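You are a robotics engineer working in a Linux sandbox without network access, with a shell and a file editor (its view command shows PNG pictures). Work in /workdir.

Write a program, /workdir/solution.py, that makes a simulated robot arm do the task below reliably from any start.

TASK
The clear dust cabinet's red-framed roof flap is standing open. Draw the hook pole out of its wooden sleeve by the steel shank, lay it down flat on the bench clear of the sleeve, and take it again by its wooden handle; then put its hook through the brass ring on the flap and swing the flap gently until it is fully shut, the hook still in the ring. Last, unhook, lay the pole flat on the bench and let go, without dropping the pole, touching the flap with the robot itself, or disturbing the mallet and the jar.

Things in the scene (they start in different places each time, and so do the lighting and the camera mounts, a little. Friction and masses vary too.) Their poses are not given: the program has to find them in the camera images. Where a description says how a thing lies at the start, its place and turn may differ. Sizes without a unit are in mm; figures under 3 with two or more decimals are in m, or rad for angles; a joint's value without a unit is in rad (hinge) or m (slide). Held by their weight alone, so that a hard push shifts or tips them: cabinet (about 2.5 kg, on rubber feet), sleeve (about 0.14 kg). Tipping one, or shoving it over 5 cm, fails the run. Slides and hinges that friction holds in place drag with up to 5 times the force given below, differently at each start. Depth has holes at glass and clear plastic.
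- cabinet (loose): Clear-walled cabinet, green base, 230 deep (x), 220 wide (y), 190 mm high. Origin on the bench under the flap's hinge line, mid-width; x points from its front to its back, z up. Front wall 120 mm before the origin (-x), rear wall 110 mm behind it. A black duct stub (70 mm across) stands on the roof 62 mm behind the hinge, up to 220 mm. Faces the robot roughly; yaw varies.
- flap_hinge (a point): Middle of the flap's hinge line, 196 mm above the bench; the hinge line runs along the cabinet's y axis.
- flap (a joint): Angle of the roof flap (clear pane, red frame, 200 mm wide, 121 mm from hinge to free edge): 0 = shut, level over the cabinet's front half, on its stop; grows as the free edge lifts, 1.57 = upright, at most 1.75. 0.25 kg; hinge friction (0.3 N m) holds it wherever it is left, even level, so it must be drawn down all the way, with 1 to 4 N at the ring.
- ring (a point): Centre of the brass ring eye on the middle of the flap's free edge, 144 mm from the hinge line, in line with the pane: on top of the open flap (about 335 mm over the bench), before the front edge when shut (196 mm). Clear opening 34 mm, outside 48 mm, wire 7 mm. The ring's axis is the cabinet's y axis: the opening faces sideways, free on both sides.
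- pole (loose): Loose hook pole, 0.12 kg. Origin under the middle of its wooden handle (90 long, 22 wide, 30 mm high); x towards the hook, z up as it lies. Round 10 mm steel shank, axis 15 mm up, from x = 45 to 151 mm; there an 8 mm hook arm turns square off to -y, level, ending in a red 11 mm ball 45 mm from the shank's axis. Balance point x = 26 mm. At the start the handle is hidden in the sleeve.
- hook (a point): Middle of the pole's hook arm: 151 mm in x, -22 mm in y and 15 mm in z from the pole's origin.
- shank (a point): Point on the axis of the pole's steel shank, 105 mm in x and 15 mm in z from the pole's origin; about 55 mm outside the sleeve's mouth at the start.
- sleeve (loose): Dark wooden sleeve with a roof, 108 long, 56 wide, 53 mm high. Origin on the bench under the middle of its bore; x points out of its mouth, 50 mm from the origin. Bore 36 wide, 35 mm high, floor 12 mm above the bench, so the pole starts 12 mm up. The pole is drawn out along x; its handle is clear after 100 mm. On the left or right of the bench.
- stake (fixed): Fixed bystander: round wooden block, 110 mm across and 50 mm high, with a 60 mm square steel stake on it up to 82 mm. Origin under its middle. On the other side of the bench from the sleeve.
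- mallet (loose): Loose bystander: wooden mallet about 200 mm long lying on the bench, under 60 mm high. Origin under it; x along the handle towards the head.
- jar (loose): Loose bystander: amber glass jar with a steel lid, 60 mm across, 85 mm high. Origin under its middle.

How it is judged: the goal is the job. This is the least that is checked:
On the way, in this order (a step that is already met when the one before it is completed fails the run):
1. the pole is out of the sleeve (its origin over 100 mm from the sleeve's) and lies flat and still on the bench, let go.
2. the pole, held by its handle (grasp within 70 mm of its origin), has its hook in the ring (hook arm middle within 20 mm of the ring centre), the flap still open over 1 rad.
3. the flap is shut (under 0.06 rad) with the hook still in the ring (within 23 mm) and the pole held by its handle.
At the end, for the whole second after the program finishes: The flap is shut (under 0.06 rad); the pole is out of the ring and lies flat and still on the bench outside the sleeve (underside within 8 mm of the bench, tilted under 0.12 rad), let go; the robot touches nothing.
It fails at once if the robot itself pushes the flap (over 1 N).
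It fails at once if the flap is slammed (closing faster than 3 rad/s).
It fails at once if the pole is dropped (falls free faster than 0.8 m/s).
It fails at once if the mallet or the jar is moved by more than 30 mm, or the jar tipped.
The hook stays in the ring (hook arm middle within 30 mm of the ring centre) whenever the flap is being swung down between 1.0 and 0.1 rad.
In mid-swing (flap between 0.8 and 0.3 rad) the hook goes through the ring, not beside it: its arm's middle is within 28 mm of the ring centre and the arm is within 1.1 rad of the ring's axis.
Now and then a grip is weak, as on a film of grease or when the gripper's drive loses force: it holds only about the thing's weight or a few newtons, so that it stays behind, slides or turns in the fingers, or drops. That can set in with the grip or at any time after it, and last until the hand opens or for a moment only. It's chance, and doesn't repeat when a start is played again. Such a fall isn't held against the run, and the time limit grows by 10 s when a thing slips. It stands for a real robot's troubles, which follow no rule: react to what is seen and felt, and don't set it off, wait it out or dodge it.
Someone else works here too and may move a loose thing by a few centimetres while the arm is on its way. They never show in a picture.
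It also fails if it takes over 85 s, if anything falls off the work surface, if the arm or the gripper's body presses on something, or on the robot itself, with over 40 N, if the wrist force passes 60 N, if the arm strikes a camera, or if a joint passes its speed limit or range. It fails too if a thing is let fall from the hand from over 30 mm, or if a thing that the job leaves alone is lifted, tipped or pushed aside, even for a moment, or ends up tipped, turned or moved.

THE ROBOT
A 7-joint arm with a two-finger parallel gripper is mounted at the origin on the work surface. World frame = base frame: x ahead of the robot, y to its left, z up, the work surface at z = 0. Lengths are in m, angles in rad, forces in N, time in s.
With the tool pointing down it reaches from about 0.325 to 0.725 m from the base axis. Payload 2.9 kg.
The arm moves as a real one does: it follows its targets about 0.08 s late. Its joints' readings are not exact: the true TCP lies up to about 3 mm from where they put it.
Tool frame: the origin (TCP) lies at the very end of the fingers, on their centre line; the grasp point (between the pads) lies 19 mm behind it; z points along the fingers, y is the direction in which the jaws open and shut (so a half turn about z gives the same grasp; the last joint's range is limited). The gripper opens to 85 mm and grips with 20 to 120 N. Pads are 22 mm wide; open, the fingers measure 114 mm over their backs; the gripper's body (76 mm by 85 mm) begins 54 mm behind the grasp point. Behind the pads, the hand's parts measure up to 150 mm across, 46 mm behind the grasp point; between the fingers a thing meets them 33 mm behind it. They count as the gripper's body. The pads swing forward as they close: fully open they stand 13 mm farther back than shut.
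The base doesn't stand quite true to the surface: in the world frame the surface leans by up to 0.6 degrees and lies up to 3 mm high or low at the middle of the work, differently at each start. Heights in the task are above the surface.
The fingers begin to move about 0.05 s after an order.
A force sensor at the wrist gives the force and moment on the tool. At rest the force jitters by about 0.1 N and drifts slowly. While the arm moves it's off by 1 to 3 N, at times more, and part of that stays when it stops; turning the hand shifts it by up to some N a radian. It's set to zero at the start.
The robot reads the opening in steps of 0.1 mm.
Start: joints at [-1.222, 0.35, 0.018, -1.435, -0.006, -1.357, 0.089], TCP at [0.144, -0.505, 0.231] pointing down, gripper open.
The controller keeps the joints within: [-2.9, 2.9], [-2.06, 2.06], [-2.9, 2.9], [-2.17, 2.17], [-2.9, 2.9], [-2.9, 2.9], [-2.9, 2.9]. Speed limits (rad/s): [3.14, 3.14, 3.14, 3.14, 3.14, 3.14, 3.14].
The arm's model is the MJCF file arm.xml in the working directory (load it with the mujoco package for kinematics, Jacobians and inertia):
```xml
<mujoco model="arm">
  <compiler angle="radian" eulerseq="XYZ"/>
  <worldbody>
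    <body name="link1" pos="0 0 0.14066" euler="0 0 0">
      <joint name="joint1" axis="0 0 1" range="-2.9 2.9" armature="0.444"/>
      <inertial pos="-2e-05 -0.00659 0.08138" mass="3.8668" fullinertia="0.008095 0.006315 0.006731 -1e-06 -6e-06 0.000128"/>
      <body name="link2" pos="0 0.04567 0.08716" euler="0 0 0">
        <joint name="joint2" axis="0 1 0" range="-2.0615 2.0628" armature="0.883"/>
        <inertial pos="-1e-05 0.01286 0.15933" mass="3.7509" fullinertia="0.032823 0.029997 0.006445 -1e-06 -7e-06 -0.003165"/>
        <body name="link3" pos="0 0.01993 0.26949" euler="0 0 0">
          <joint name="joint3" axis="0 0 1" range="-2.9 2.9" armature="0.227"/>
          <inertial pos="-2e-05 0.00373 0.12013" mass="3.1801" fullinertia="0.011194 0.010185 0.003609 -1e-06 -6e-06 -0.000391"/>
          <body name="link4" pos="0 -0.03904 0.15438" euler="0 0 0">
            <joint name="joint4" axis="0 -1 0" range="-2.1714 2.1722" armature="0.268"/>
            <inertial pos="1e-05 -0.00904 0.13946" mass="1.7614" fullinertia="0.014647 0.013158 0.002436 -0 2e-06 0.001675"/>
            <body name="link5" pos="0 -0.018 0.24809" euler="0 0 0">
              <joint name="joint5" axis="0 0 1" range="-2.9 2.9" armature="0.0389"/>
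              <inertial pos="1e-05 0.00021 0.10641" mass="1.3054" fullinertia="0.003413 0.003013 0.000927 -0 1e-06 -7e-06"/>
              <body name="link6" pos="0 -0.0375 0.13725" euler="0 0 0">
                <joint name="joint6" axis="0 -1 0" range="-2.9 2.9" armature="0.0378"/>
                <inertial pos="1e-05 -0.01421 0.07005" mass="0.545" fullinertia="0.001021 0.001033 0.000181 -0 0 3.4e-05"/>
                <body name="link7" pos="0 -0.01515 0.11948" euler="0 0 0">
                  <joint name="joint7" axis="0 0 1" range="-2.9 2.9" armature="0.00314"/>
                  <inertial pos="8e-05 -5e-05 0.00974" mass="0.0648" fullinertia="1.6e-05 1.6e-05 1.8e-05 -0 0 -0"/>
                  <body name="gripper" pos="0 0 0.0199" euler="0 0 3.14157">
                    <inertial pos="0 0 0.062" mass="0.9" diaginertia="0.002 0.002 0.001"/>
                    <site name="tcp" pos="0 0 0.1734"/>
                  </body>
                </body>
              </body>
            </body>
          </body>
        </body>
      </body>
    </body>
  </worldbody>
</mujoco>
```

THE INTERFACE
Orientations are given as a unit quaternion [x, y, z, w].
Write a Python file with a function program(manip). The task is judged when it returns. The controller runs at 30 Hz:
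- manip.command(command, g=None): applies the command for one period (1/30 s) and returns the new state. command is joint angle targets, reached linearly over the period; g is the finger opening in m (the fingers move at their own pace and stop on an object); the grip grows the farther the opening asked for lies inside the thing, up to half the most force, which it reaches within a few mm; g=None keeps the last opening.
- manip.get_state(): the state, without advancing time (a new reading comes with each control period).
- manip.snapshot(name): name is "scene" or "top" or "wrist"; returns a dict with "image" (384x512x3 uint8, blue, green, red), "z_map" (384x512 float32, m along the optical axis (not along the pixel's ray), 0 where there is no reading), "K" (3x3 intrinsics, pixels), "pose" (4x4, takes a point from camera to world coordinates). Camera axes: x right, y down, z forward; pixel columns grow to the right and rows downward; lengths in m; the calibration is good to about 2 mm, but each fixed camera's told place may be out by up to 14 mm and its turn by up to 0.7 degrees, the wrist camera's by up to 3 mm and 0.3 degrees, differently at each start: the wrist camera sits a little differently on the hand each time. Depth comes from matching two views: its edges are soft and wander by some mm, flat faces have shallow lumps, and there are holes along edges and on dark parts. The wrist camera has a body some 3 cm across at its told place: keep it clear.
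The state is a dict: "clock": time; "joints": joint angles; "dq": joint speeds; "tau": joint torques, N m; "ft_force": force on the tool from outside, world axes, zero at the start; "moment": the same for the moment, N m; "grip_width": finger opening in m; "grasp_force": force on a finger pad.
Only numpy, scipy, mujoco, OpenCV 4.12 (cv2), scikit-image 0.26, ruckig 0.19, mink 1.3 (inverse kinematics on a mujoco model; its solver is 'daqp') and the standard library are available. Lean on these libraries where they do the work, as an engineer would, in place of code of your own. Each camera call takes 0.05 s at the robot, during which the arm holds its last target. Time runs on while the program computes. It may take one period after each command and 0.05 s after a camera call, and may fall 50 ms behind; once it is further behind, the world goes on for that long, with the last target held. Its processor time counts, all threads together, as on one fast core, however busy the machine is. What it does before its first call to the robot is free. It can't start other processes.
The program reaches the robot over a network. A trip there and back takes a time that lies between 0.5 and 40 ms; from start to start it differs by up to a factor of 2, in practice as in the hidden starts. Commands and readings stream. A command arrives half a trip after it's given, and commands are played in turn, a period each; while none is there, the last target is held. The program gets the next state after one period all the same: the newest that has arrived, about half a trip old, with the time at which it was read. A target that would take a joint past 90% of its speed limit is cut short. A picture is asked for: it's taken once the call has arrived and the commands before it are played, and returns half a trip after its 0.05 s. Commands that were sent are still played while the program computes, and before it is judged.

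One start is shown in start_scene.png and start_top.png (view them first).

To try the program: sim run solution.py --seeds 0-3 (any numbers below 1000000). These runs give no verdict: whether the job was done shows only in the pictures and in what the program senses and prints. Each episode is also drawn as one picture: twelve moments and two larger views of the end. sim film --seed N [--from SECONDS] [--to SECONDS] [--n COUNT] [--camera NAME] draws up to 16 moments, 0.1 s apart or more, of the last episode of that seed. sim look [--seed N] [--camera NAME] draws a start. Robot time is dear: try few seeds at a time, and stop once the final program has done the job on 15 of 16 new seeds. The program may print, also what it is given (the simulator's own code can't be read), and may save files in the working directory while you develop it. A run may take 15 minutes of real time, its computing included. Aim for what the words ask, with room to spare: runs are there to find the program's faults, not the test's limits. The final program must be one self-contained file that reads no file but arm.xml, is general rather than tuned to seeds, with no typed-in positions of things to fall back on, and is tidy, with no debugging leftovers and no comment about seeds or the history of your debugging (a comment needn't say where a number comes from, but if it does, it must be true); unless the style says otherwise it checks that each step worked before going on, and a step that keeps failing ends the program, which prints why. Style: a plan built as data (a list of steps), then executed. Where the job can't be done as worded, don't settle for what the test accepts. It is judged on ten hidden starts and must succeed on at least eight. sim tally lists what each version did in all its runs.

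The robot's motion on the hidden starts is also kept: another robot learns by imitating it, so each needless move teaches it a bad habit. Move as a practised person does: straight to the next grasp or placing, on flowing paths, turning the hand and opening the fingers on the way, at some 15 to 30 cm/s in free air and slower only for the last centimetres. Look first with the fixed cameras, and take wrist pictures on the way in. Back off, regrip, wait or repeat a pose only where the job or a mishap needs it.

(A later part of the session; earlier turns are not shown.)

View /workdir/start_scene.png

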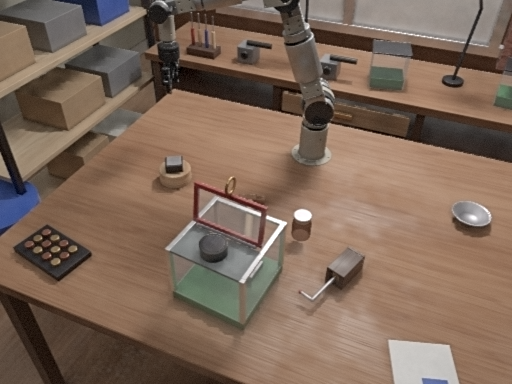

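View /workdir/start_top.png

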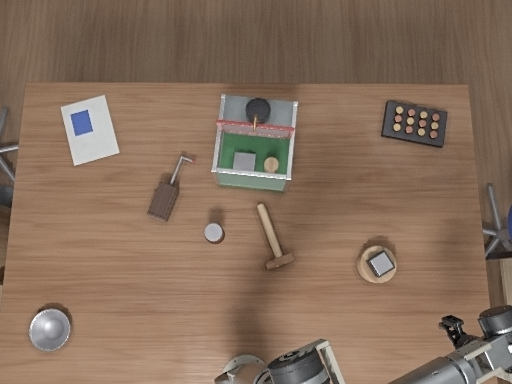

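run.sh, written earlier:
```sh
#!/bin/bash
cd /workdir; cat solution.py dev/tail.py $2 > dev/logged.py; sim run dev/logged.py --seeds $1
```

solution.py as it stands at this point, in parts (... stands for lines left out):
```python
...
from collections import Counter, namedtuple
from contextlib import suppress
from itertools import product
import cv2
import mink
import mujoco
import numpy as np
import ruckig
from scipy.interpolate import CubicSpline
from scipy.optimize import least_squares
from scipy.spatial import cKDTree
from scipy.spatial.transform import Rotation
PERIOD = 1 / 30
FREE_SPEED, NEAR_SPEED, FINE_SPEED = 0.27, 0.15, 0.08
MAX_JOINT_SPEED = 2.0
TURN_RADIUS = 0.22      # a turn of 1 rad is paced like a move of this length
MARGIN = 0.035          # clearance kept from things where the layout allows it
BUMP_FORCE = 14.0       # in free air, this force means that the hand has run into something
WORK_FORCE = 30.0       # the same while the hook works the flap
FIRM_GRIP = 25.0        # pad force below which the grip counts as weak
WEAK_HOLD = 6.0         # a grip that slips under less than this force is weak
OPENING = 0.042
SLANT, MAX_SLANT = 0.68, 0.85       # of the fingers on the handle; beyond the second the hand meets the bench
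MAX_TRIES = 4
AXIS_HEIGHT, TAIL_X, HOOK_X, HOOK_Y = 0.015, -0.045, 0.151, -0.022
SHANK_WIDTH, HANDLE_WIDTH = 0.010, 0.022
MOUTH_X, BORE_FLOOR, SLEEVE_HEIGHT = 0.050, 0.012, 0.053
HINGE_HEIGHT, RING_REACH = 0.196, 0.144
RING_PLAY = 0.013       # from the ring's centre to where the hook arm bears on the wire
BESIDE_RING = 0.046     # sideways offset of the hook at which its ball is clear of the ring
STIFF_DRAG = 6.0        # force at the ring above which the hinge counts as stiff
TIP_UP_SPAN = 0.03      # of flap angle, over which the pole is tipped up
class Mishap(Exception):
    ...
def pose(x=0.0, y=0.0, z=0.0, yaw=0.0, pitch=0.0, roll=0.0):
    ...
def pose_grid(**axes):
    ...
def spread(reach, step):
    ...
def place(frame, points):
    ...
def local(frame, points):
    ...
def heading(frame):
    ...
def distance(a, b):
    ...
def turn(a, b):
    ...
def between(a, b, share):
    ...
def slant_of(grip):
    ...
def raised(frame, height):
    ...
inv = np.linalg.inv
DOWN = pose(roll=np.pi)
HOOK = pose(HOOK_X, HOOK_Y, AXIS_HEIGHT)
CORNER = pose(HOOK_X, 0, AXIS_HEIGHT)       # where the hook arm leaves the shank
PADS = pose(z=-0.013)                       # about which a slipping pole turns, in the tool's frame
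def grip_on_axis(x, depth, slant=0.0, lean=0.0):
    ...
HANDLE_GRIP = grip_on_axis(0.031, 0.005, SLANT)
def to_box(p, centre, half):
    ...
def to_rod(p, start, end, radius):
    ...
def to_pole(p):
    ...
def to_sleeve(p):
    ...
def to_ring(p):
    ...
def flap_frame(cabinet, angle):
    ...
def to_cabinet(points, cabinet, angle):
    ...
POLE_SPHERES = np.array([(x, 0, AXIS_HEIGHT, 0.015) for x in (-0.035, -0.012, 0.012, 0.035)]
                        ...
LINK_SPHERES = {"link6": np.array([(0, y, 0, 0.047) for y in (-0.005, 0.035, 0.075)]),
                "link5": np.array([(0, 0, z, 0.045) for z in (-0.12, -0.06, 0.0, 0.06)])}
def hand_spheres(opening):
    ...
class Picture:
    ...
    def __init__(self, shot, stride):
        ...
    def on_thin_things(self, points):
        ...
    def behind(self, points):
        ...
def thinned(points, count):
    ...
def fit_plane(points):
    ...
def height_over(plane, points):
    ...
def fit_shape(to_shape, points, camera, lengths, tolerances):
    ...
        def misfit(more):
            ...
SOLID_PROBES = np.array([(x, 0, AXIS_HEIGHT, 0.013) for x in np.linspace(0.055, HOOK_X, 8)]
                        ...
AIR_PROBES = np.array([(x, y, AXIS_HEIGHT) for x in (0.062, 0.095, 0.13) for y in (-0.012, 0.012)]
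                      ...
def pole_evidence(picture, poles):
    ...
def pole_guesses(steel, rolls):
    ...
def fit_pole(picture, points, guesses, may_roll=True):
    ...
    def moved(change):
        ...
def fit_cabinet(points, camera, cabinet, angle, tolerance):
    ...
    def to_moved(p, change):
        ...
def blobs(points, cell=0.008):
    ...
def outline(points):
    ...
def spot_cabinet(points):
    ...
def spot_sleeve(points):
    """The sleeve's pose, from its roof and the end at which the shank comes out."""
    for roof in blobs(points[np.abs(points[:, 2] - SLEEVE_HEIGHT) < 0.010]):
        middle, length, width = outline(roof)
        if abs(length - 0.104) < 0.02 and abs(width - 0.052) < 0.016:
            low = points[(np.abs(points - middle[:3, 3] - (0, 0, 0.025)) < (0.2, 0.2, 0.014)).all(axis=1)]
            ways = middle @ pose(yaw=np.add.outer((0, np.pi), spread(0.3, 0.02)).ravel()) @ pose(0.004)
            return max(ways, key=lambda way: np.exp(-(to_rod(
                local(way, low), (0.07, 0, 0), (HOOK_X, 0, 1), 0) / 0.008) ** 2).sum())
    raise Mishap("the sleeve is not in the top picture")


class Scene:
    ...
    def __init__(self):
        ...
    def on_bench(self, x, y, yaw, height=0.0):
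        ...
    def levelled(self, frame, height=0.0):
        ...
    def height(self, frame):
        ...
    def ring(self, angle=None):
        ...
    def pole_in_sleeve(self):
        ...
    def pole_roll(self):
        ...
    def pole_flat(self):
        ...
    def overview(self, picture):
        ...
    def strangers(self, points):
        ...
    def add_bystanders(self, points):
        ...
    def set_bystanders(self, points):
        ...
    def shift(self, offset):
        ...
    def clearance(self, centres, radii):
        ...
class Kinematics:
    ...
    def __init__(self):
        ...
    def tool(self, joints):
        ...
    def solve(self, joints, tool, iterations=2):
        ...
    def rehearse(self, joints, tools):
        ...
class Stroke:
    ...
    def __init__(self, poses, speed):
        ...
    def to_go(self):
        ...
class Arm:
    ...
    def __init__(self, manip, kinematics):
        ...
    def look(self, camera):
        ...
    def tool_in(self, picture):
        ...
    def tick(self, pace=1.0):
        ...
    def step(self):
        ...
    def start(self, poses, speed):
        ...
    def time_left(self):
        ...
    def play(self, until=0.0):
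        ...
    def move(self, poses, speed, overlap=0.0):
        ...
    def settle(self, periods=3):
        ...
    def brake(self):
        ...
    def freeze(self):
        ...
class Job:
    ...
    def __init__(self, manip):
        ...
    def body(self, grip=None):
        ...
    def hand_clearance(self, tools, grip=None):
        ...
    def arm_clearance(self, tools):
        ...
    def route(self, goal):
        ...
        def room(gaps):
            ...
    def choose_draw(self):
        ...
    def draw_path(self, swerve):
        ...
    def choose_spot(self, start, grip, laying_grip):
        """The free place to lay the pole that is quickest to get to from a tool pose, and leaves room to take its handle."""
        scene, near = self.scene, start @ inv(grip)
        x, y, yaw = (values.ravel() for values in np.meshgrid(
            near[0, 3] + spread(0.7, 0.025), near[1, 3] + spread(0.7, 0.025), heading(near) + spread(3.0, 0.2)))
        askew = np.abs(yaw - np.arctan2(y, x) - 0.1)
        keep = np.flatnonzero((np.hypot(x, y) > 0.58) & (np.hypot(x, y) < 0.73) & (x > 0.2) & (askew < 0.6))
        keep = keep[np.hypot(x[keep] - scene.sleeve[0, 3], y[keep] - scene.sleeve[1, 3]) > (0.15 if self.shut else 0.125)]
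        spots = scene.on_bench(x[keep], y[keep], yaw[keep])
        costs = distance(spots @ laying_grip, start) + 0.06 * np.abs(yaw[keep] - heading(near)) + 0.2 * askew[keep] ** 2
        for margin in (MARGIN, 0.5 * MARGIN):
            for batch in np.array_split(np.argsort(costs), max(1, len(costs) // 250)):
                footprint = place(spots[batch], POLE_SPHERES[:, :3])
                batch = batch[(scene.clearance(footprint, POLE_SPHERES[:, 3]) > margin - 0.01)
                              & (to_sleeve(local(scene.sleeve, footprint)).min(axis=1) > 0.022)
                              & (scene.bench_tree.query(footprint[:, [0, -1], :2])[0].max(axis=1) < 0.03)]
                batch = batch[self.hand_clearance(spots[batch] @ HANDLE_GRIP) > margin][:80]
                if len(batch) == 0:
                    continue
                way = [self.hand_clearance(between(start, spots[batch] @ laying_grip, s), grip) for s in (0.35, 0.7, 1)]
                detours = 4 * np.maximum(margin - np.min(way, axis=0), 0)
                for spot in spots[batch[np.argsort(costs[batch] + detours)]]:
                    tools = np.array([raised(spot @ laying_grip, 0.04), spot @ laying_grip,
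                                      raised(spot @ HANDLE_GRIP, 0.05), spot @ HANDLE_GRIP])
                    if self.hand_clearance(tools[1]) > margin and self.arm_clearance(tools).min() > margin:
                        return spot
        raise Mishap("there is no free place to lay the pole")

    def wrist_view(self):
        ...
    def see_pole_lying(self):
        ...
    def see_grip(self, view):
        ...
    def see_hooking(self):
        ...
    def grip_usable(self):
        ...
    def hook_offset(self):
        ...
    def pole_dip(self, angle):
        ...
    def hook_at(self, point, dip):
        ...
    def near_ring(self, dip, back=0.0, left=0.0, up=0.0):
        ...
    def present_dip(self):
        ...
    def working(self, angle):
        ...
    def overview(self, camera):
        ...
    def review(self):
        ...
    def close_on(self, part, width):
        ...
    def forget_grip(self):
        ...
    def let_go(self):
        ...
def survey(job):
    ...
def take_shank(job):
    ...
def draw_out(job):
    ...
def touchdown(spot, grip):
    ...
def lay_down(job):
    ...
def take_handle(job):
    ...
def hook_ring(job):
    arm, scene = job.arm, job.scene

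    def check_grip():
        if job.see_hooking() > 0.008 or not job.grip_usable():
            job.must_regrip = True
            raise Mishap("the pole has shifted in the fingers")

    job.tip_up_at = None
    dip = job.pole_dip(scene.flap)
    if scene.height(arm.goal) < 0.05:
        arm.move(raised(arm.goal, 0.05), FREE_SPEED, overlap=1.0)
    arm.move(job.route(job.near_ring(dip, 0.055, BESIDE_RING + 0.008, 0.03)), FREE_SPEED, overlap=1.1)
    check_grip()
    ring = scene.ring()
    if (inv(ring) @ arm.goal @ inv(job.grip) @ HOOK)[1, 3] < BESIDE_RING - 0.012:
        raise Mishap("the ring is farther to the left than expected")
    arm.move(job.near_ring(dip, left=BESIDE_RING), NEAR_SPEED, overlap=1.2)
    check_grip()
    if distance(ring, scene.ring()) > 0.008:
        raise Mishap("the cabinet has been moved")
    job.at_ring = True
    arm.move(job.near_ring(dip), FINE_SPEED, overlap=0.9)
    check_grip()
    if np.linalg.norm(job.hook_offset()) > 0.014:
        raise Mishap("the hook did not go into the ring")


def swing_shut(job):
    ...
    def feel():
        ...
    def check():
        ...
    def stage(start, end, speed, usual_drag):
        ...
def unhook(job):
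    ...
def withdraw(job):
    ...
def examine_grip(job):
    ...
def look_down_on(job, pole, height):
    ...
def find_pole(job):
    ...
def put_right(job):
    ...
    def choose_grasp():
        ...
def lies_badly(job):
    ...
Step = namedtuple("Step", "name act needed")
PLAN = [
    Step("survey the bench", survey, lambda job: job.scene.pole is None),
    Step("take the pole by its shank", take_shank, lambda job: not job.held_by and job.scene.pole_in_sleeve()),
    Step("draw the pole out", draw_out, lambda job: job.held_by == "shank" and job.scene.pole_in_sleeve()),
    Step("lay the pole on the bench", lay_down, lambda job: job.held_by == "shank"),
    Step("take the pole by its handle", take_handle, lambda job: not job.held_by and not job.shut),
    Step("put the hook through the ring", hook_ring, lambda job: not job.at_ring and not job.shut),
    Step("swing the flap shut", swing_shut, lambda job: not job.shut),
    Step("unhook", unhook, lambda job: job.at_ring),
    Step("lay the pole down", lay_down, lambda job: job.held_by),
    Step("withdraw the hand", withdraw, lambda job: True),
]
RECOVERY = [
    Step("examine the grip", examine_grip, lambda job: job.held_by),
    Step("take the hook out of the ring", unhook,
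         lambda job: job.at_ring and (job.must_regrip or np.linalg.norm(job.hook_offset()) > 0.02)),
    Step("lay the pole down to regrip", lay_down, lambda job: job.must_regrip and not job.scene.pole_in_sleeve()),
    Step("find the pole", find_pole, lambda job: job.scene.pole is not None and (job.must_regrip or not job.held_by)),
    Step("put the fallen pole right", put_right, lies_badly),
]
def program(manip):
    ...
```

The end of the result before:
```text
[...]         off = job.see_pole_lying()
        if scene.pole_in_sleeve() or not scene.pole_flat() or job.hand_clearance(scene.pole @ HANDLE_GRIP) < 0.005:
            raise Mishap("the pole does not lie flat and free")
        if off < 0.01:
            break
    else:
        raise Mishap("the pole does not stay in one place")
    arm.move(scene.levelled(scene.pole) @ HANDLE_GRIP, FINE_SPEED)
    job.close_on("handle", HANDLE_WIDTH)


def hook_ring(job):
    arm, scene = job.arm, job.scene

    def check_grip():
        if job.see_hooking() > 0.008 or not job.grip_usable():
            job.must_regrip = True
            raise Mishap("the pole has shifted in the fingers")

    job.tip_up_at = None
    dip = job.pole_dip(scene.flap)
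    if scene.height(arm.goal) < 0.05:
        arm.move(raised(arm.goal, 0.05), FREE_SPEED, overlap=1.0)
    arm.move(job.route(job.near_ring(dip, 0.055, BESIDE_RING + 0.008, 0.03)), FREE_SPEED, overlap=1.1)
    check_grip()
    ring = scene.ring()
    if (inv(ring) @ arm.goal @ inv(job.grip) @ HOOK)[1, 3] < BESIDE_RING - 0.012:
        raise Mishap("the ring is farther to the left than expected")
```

```bash
cd /workdir && sed -n 1000,1250p solution.py; cat dev/ed.py; cat dev/run.sh; cat dev/tail.py
```

```text
        raise Mishap("the ring is farther to the left than expected")
    arm.move(job.near_ring(dip, left=BESIDE_RING), NEAR_SPEED, overlap=1.2)
    check_grip()
    if distance(ring, scene.ring()) > 0.008:
        raise Mishap("the cabinet has been moved")
    job.at_ring = True
    arm.move(job.near_ring(dip), FINE_SPEED, overlap=0.9)
    check_grip()
    if np.linalg.norm(job.hook_offset()) > 0.014:
        raise Mishap("the hook did not go into the ring")


def swing_shut(job):
    """Bring the flap down in stages that flow into each other, each aimed by a new picture."""
    arm, scene = job.arm, job.scene
    arm.force_limit = WORK_FORCE
    nearly_shut, forces, drags = 0.03, [arm.force], [0.0]

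    def feel():
        """One period. The first few, before the hook bears on the ring, give the force's zero."""
        arm.step()
        forces.append(arm.force)
        drags.append((arm.force - np.mean(forces[:7], axis=0)) @ scene.ring()[:3, 2])

    def check():
        shift = job.see_hooking()
        if not job.grip_usable() or shift > 0.0035 and max(drags[-3:]) < WEAK_HOLD:
            job.must_regrip = True
            raise Mishap("the pole is slipping in the fingers")
        if np.linalg.norm(job.hook_offset()) > 0.022:
            raise Mishap("the hook has left the ring")

    def stage(start, end, speed, usual_drag):
        """Looks on the way if the drag falls off. Returns the drag late in the stage."""
        arm.start(job.working(np.linspace(start, end, 13)[1:]), speed)
        span, loaded = arm.time_left(), False
        while arm.time_left() > (arm.strokes[-1].braking_time + 0.1 if usual_drag else 0.12):
            feel()
            scene.flap = np.interp(arm.time_left() + 0.1, (0, span), (end, start))
            if loaded and max(drags[-2:]) < 0.55 * usual_drag:
                check()
                usual_drag = np.inf
            loaded = (loaded or drags[-1] > 0.8 * usual_drag) and 2.5 < usual_drag < np.inf
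        return max(np.median(drags[-7 if usual_drag else -3:]), 0.5)

    angle, drag = max(scene.flap, nearly_shut + 0.01), 0.0
    if job.tip_up_at is not None and abs(job.present_dip() - job.pole_dip(angle)) > 0.25:
        job.must_regrip = True
        raise Mishap("the pole was stopped while being tipped up")
    while angle > nearly_shut:
        last = nearly_shut
        if job.tip_up_at is not None and angle > job.tip_up_at:
            last = job.tip_up_at
        elif job.tip_up_at is not None and angle > job.tip_up_at - TIP_UP_SPAN:
            angles = np.linspace(angle, job.tip_up_at - TIP_UP_SPAN, 13)
            arm.move(job.working(angles[1:]), FREE_SPEED, overlap=0.8)
            angle, drag = angles[-1], 0.0
        if drag:
            end, speed = np.linspace(angle, last, max(round((angle - last) / 0.42), 1) + 1)[1], 0.11
        else:
            end, speed = max(angle - 0.09, last), 0.06      # takes up the play and starts the flap
        drag, angle = stage(angle, end, speed, drag), end
        if angle > nearly_shut:
            check()
        if drag > STIFF_DRAG and job.tip_up_at is None and angle > 0.72:
            job.tip_up_at = np.interp(np.linalg.norm(scene.cabinet[:2, 3]), (0.6, 0.74), (0.68, 0.5))

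    arm.play(until=0.15)
    arm.start(job.working(-0.07), 0.02)
    while arm.strokes and drags[-1] < drag + 4.0:
        feel()
    felt_stop = bool(arm.strokes)
    arm.freeze()
    scene.flap = 0.0
    job.see_hooking()
    if scene.flap > (0.045 if felt_stop else 0.03) or np.linalg.norm(job.hook_offset()) > 0.022:
        raise Mishap("the flap is not quite shut")
    job.shut = True


def unhook(job):
    arm, dip = job.arm, job.present_dip()
    clear = job.near_ring(dip, 0.035, BESIDE_RING + 0.008)
    job.spot = job.choose_spot(clear, job.grip, HANDLE_GRIP)
    arm.expect_firm = False
    arm.move(job.near_ring(dip, left=np.clip(job.hook_offset()[1], 0, BESIDE_RING)), FINE_SPEED, overlap=1.0)
    arm.move(job.near_ring(dip, left=BESIDE_RING), NEAR_SPEED, overlap=0.8)
    arm.force_limit = BUMP_FORCE
    arm.move(clear, FREE_SPEED, overlap=1.0)
    job.at_ring = False


def withdraw(job):
    arm, scene = job.arm, job.scene
    arm.move(raised(arm.goal, 0.05), NEAR_SPEED)
    job.see_pole_lying()
    job.review()
    job.shut = scene.flap < 0.12
    if not job.shut:
        raise Mishap("the flap is open again")
    if scene.pole_in_sleeve() or not scene.pole_flat():
        raise Mishap("the pole does not lie flat and clear of the sleeve")


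# ---------------------------------------------------------------- steps after a mishap

def examine_grip(job):
    """Find out whether the pole is still in the hand, and whether the grip can be trusted."""
    arm, scene = job.arm, job.scene
    arm.expect_firm = False
    known_grip, scene.pole = job.grip, arm.goal @ inv(job.grip)
    if arm.state["grip_width"] < arm.held_width - 0.005:
        job.forget_grip()
        return
    shift = job.see_hooking() if job.at_ring else job.see_grip(job.wrist_view())
    if arm.state["grasp_force"] < FIRM_GRIP:
        job.must_regrip = True
    if job.held_by == "shank":
        job.must_regrip |= shift > 0.005 or scene.pole_in_sleeve()
    else:
        job.must_regrip |= shift > 0.008 or not job.grip_usable()
    arm.expect_firm = not job.must_regrip


def look_down_on(job, pole, height):
    """Measure the pole from above where it is thought to be."""
    arm, scene = job.arm, job.scene
    x, y = (pole @ pose(0.04))[:2, 3]
    shifts = pose_grid(x=spread(0.16, 0.04), y=spread(0.16, 0.04), z=[0, 0.06, 0.12])
    shifts = shifts[np.argsort(distance(shifts, pose(-0.01)))]
    views = scene.on_bench(x, y, np.arctan2(y, x), height) @ shifts @ DOWN
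    for view in views[job.hand_clearance(views) > MARGIN]:
        if job.arm_clearance([view])[0] > MARGIN:
            arm.move(job.route(view), FREE_SPEED)
            job.see_pole_lying()
            return
    raise Mishap("the wrist camera can't get a view of the pole")


def find_pole(job):
    """Look for the pole where it was last, if that was on the bench, or else with the fixed cameras."""
    arm, scene = job.arm, job.scene
    if arm.opening < OPENING:
        job.let_go()
    if scene.height(scene.pole) < 0.05:
        with suppress(Mishap):
            return look_down_on(job, scene.pole, 0.13)
    arm.play()
    for camera in ("top", "scene"):
        points = scene.strangers(job.overview(camera)[0])
        points = points[(points[:, 2] < 0.07) & (scene.bystander_tree.query(points)[0] > 0.025)]
        found = [middle for middle, length, width in map(outline, blobs(points)) if 0.06 < length < 0.24 and width < 0.09]
        if found:
            scene.pole = min(found, key=lambda middle: distance(middle, scene.pole)) @ pose(-0.04)
            break
    return look_down_on(job, scene.pole, 0.26)


def put_right(job):
    """Carry a badly fallen pole to a free place by its shank, and roll it on towards lying flat."""
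    arm, scene = job.arm, job.scene

    def choose_grasp():
        """The pole is rolled with its hook going over the top, by as much as the hand can lean."""
        roll = scene.pole_roll() - (2 * np.pi if scene.pole_roll() > 2.4 else 0)
        change = np.clip(-roll, -1.15, 1.15)
        upright = scene.pole @ CORNER @ pose(roll=-roll) @ inv(CORNER)
        for lean, x in product(-0.3 * change + np.array([0, 0.25, -0.25, 0.5, -0.5]), (0.07, 0.1, 0.13)):
            tool = upright @ grip_on_axis(x, 0.004, lean=lean)
            tools = np.array([raised(tool, 0.07), tool])
            if min(job.hand_clearance(tools).min(), job.arm_clearance(tools).min()) > 0.002 and abs(lean) < 0.55:
                return tool, roll + change
        raise Mishap("the pole has fallen where the hand can't get at it")

    for _ in range(3):
        arm.move(job.route(raised(choose_grasp()[0], 0.07)), FREE_SPEED, overlap=0.5)
        job.see_pole_lying()
        tool, roll = choose_grasp()
        arm.opening = 0.026
        arm.move(raised(tool, 0.03), NEAR_SPEED, overlap=0.5)
        arm.move(tool, FINE_SPEED)
        job.close_on("shank", SHANK_WIDTH)
        rolled = CORNER @ pose(roll=roll) @ inv(CORNER) @ job.grip
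        arm.move(raised(arm.goal, 0.06), NEAR_SPEED, overlap=1.0)
        scene.pole = job.choose_spot(arm.goal, job.grip, rolled)
        arm.move(job.route(raised(scene.pole @ rolled, 0.06)), FREE_SPEED, overlap=0.8)
        arm.move(raised(scene.pole @ rolled, 0.002 + min(0.012 * abs(roll), 0.006)), FINE_SPEED)
        job.let_go()
        look_down_on(job, scene.pole, 0.13)
        if not lies_badly(job):
            return
    raise Mishap("the pole will not lie flat")


def lies_badly(job):
    """Whether the pole lies loose but not flat, or so that its handle, if still needed, can't be taken."""
    scene = job.scene
    if scene.pole is None or job.held_by or scene.pole_in_sleeve():
        return False
    if not scene.pole_flat() or job.shut:
        return not scene.pole_flat()
    tools = np.array([raised(scene.pole @ HANDLE_GRIP, 0.04), scene.pole @ HANDLE_GRIP])
    return min(job.hand_clearance(tools).min(), job.arm_clearance(tools).min()) < 0.012


# ---------------------------------------------------------------- the plan

Step = namedtuple("Step", "name act needed")

PLAN = [
    Step("survey the bench", survey, lambda job: job.scene.pole is None),
    Step("take the pole by its shank", take_shank, lambda job: not job.held_by and job.scene.pole_in_sleeve()),
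    Step("draw the pole out", draw_out, lambda job: job.held_by == "shank" and job.scene.pole_in_sleeve()),
    Step("lay the pole on the bench", lay_down, lambda job: job.held_by == "shank"),
    Step("take the pole by its handle", take_handle, lambda job: not job.held_by and not job.shut),
    Step("put the hook through the ring", hook_ring, lambda job: not job.at_ring and not job.shut),
    Step("swing the flap shut", swing_shut, lambda job: not job.shut),
    Step("unhook", unhook, lambda job: job.at_ring),
    Step("lay the pole down", lay_down, lambda job: job.held_by),
    Step("withdraw the hand", withdraw, lambda job: True),
]

RECOVERY = [
    Step("examine the grip", examine_grip, lambda job: job.held_by),
    Step("take the hook out of the ring", unhook,
         lambda job: job.at_ring and (job.must_regrip or np.linalg.norm(job.hook_offset()) > 0.02)),
    Step("lay the pole down to regrip", lay_down, lambda job: job.must_regrip and not job.scene.pole_in_sleeve()),
    Step("find the pole", find_pole, lambda job: job.scene.pole is not None and (job.must_regrip or not job.held_by)),
    Step("put the fallen pole right", put_right, lies_badly),
]


def program(manip):
    job = Job(manip)
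    steps, failures = list(PLAN), Counter()
    while steps:
        step = steps.pop(0)
        if not step.needed(job):
            continue
        try:
            step.act(job)
        except Mishap as mishap:
            job.arm.brake()
            failures[step.name] += 1
            if failures[step.name] == MAX_TRIES:
                print(f"Giving up after {MAX_TRIES} tries to {step.name}: {mishap}.")
                return
            print(f"Could not {step.name}: {mishap}.")
            steps = RECOVERY + PLAN
    print("The flap is shut and the pole lies on the bench.")
class Ed:
    def __init__(e,f='solution.py'): e.f=f;e.s=open(f).read()
    def rep(e,a,b,new):
        i=e.s.index(a);j=e.s.index(b,i) if b else len(e.s);e.s=e.s[:i]+new+e.s[j:]
    def sub(e,a,b):
        assert a in e.s,a
        e.s=e.s.replace(a,b)
    def save(e): open(e.f,'w').write(e.s)
#!/bin/bash
cd /workdir; cat solution.py dev/tail.py $2 > dev/logged.py; sim run dev/logged.py --seeds $1

# ======== dev logging
import pickle as _pk, time as _t
_program = program;_SAVE=True
class _Rec:
    def __init__(s,m): s.m=m;s.log=[];s.shots=[];s.t=0;s.step='';s.job=None
    def get_state(s): return s.m.get_state()
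    def command(s,q,g=None):
        st=s.m.command(q,_inject(s,g));s.t=st['clock'];s.log.append((s.step,st,np.array(q),g));return st
    def snapshot(s,n):
        x=s.m.snapshot(n);s.shots.append((s.step,s.t,n,x));return x
def _inject(s,g): return g
def program(manip):
    rec=_Rec(manip);np.set_printoptions(precision=1,suppress=True,linewidth=200)
    def wrap(cls,name,after):
        f=getattr(cls,name)
        def g(self,*a,**k):
            r=f(self,*a,**k);rec.job=self;after(self,r);return r
        setattr(cls,name,g)
    def gr(j,r):
        d=inv(HANDLE_GRIP)@j.grip;e=Rotation.from_matrix((inv(j.grip)@DOWN)[:3,:3]).as_euler('YZX') if 0 else Rotation.from_matrix((j.grip@inv(DOWN))[:3,:3]).as_euler('XYZ')
        print(f'  {rec.t:.2f} grip at',j.grip[:3,3]*1e3,'rpy deg',np.degrees(e),'shift %.1f'%(r*1e3))
    wrap(Job,'see_grip',gr)
    wrap(Job,'see_hooking',lambda j,r:print(f'  {rec.t:.2f} cab',j.scene.cabinet[:3,3]*1e3,'yaw %.3f flap %.3f'%(heading(j.scene.cabinet),j.scene.flap),'hook',j.hook_offset()*1e3,'F',j.arm.force))
    wrap(Job,'see_pole_lying',lambda j,r:print(f'  {rec.t:.2f} pole',j.scene.pole[:3,3]*1e3,'h %.1f'%(j.scene.height(j.scene.pole)*1e3),'ypr',np.degrees(Rotation.from_matrix(j.scene.pole[:3,:3]).as_euler('ZYX')),'moved %.1f'%(r*1e3)))
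    wrap(Job,'choose_draw',lambda j,r:print(f'  {rec.t:.2f} lean %.2f swerve %.2f'%(r[0][1,2],r[1])))
    _route=Job.route
    def route(j,goal):
        try: return _route(j,goal)
        except Mishap:
            K=j.arm.kinematics;print('   route from',j.arm.goal[:3,3]*1e3,'to',goal[:3,3]*1e3,'q',j.arm.joints.round(2).tolist(),K.solve(j.arm.joints,goal,30).round(2).tolist(),j.arm_clearance([j.arm.goal])*1e3,j.arm_clearance([goal])*1e3,j.hand_clearance(np.array([j.arm.goal,goal]),j.grip if j.held_by else None)*1e3);raise
    Job.route=route
    def named(st):
        def act(job):
            rec.step=st.name;print(f'{rec.t:.2f} {st.name}');return st.act(job)
        return st._replace(act=act)
    PLAN[:]=[named(st) for st in PLAN];RECOVERY[:]=[named(st) for st in RECOVERY]
    try: _program(rec)
    finally:
      if _SAVE:
        key=int(rec.shots[1][3]['image'].astype(np.int64).sum())%100000
        shots=[(a,b,c,{**d,'z_map':d['z_map']}) for a,b,c,d in rec.shots]
        _pk.dump((rec.log,shots),open(f'data/r{key}.pkl','wb'));print('KEY',key)
```

```bash
cd /workdir && cat dev/t1.py | head -40; ls data | head -80; python -m pyflakes solution.py 2>/dev/null; awk 'length>120{print FILENAME": "FNR": "length}' solution.py
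```

```text
import sys,pickle,time,glob;sys.path[:0]=['.','dev']
import numpy as np, solution as S
np.set_printoptions(precision=4,suppress=True,linewidth=170)
class M:
    def __init__(s,D): s.D=D
    def get_state(s): return s.D['state']
    def snapshot(s,n): return s.D[n]
for f in sorted(glob.glob('data/s*.pkl')):
    job=S.Job(M(pickle.load(open(f,'rb'))));t=time.time()
    try:
        S.survey(job);sc=job.scene;t1=time.time()
        print(f,'cab',sc.cabinet[:3,3],'%.2f %.2f'%(S.heading(sc.cabinet),sc.flap),'sl',sc.sleeve[:2,3],'%.2f'%S.heading(sc.sleeve),len(sc.bystanders))
        g,sw=job.choose_draw();t2=time.time();r=job.route(S.raised(sc.pole@g,0.12));t3=time.time()
        d=job.draw_path(sw);job.grip=g
        job.arm.joints=job.arm.kinematics.solve(job.arm.joints,d[0]@g,20)
        sp=job.choose_spot(d[-1]@g,g,g);t4=time.time()
        print('    lean %.2f sw %.2f'%(g[1,2],sw),'gap %.3f %.3f'%(job.hand_clearance(d@g).min(),job.arm_clearance(d@g).min()),'spot',(sp-d[-1])[:2,3],'%.2f'%(S.heading(sp)-S.heading(d[-1])),'len %.2f/%.2f'%(S.distance(r[1:],r[:-1]).sum()+S.distance(r[0],job.arm.goal),S.distance(r[-1],job.arm.goal)),'t',np.diff([t,t1,t2,t3,t4]))
    except S.Mishap as e: print(f,'MISHAP',e)
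r10517.pkl
r15556.pkl
r180.pkl
r20576.pkl
r21602.pkl
r22227.pkl
r25136.pkl
r27257.pkl
r29068.pkl
r37303.pkl
r38853.pkl
r39706.pkl
r42194.pkl
r43039.pkl
r43824.pkl
r47828.pkl
r49620.pkl
r51538.pkl
r52748.pkl
r53370.pkl
r54733.pkl
r54738.pkl
r58916.pkl
r60809.pkl
r61883.pkl
r64626.pkl
r74209.pkl
r80970.pkl
r87726.pkl
r91823.pkl
r92961.pkl
s0.pkl
s1.pkl
s11.pkl
s14.pkl
s17.pkl
s2.pkl
s23.pkl
s24.pkl
s3.pkl
s4.pkl
s5.pkl
s6.pkl
s7.pkl
w386.pkl
w503.pkl
solution.py:1110:5: local variable 'known_grip' is assigned to but never used
solution.py: 689: 125
solution.py: 695: 122
solution.py: 1151: 122
```

```bash
cd /workdir && cat > dev/t6.py <<'E'
import sys,pickle,glob;sys.path[:0]=['.','dev']
import numpy as np, solution as S
for f in sorted(glob.glob('data/s*.pkl'))+sorted(glob.glob('data/r*.pkl')):
    D=pickle.load(open(f,'rb'))
    try: shot=D['top'] if isinstance(D,dict) else [s for s in D[1] if s[2]=='top'][0][3]
    except Exception as e: print(f,e);continue
    sc=S.Scene();pic=S.Picture(shot,1);p=sc.overview(pic)
    found=S.fit_cabinet(p,pic.camera,S.spot_cabinet(p),1.5,0.007)
    p=p[S.to_cabinet(p,*found)>0.01]
    print(f,[(len(b),round(S.outline(b)[1]*1e3),round(S.outline(b)[2]*1e3)) for b in S.blobs(p[np.abs(p[:,2]-S.SLEEVE_HEIGHT)<0.010])])
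E
python dev/t6.py
```

```text
data/s0.pkl [(573, 106, 61), (440, 105, 99)]
data/s1.pkl [(565, 106, 59), (417, 101, 99)]
data/s11.pkl [(562, 102, 58), (418, 102, 99)]
data/s14.pkl [(515, 105, 53), (438, 105, 101)]
data/s17.pkl [(592, 103, 61), (403, 102, 94)]
data/s2.pkl [(558, 107, 56), (414, 103, 102)]
data/s23.pkl [(551, 106, 61), (383, 99, 96)]
data/s24.pkl [(577, 100, 59), (400, 99, 97)]
data/s3.pkl [(562, 105, 57), (395, 103, 102)]
data/s4.pkl [(579, 105, 60), (402, 104, 101)]
data/s5.pkl [(526, 99, 56), (383, 100, 94)]
data/s6.pkl [(603, 104, 58), (476, 105, 103)]
data/s7.pkl [(541, 107, 55), (386, 94, 94)]
data/r10517.pkl [(649, 108, 58), (519, 113, 108)]
data/r15556.pkl [(624, 109, 61), (586, 115, 113)]
data/r180.pkl [(573, 106, 61), (440, 105, 99)]
data/r20576.pkl [(664, 116, 61), (490, 112, 101)]
data/r21602.pkl [(678, 110, 59), (493, 112, 107)]
data/r22227.pkl [(676, 110, 59), (493, 112, 107)]
data/r25136.pkl [(676, 119, 57), (532, 108, 106)]
data/r27257.pkl [(606, 102, 57), (396, 103, 97)]
data/r29068.pkl [(571, 106, 60), (410, 104, 95)]
data/r37303.pkl [(632, 106, 59), (513, 111, 107)]
data/r38853.pkl [(519, 100, 59), (395, 98, 97)]
data/r39706.pkl [(693, 111, 60), (471, 109, 104)]
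data/r42194.pkl [(682, 111, 57), (486, 109, 105)]
data/r43039.pkl [(658, 114, 56), (525, 110, 102)]
data/r43824.pkl [(548, 109, 54), (396, 99, 98)]
data/r47828.pkl [(701, 111, 60), (498, 108, 100)]
data/r49620.pkl [(587, 104, 55), (410, 98, 97)]
data/r51538.pkl [(642, 111, 58), (530, 111, 109)]
data/r52748.pkl [(542, 110, 59), (398, 97, 94)]
data/r53370.pkl [(609, 111, 57), (511, 115, 105)]
data/r54733.pkl [(646, 111, 56), (482, 106, 102)]
data/r54738.pkl [(612, 103, 59), (469, 106, 97)]
data/r58916.pkl [(676, 112, 60), (475, 110, 102)]
data/r60809.pkl [(572, 105, 54), (406, 102, 99)]
data/r61883.pkl [(577, 107, 57), (418, 102, 96)]
data/r64626.pkl [(675, 111, 59), (523, 112, 105)]
data/r74209.pkl [(536, 100, 55), (452, 106, 102)]
data/r80970.pkl [(727, 111, 64), (475, 106, 104)]
data/r87726.pkl [(703, 114, 63), (498, 113, 102)]
data/r91823.pkl [(565, 106, 59), (417, 101, 99)]
data/r92961.pkl [(636, 105, 62), (513, 110, 106)]
```

```bash
cd /workdir && cat > /tmp/e.py <<'E'
import sys;sys.path.insert(0,'dev')
from ed import Ed
e=Ed()
e.sub("abs(length - 0.104) < 0.02 and abs(width - 0.052) < 0.016","abs(length - 0.108) < 0.025 and abs(width - 0.056) < 0.02")
e.sub("    known_grip, scene.pole = job.grip, arm.goal @ inv(job.grip)\n","    scene.pole = arm.goal @ inv(job.grip)\n")
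e.rep("    job.tip_up_at = None\n    dip = job.pole_dip","    job.at_ring = True",'''    def check_side():
        if (inv(scene.ring()) @ arm.goal @ inv(job.grip) @ HOOK)[1, 3] < BESIDE_RING - 0.012:
            raise Mishap("the ring is farther to the left than expected")

    job.tip_up_at = None
    dip = job.pole_dip(scene.flap)
    if scene.height(arm.goal) < 0.05:
        arm.move(raised(arm.goal, 0.05), FREE_SPEED, overlap=1.0)
    arm.move(job.route(job.near_ring(dip, 0.055, BESIDE_RING + 0.008, 0.03)), FREE_SPEED, overlap=1.1)
    check_grip()
    for _ in range(MAX_TRIES):
        check_side()
        ring = scene.ring()
        arm.move(job.near_ring(dip, left=BESIDE_RING), NEAR_SPEED, overlap=1.2)
        check_grip()
        if distance(ring, scene.ring()) < 0.008:
            break
    else:
        raise Mishap("the cabinet does not stay in one place")
''')
e.sub('''"""The free place to lay the pole that is quickest to get to from a tool pose, and leaves room to take its handle."""''',
 '''"""The free place for the pole that is nearest to a tool pose and leaves room to take its handle."""''')
e.sub('''        keep = keep[np.hypot(x[keep] - scene.sleeve[0, 3], y[keep] - scene.sleeve[1, 3]) > (0.15 if self.shut else 0.125)]
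''','''        from_sleeve = np.hypot(x[keep] - scene.sleeve[0, 3], y[keep] - scene.sleeve[1, 3])
        keep = keep[from_sleeve > (0.15 if self.shut else 0.125)]
''')
e.sub('''        found = [middle for middle, length, width in map(outline, blobs(points)) if 0.06 < length < 0.24 and width < 0.09]
''','''        outlines = map(outline, blobs(points))
        found = [middle for middle, length, width in outlines if 0.06 < length < 0.24 and width < 0.09]
''')
e.save()
E
python /tmp/e.py; python dev/mock.py plain 100-147 q | tail -12
```

```bash
cd /workdir && python dev/mock.py shove 0-23 q | tail -26
```

```text
48 of 48
```

```text
24 of 24
```

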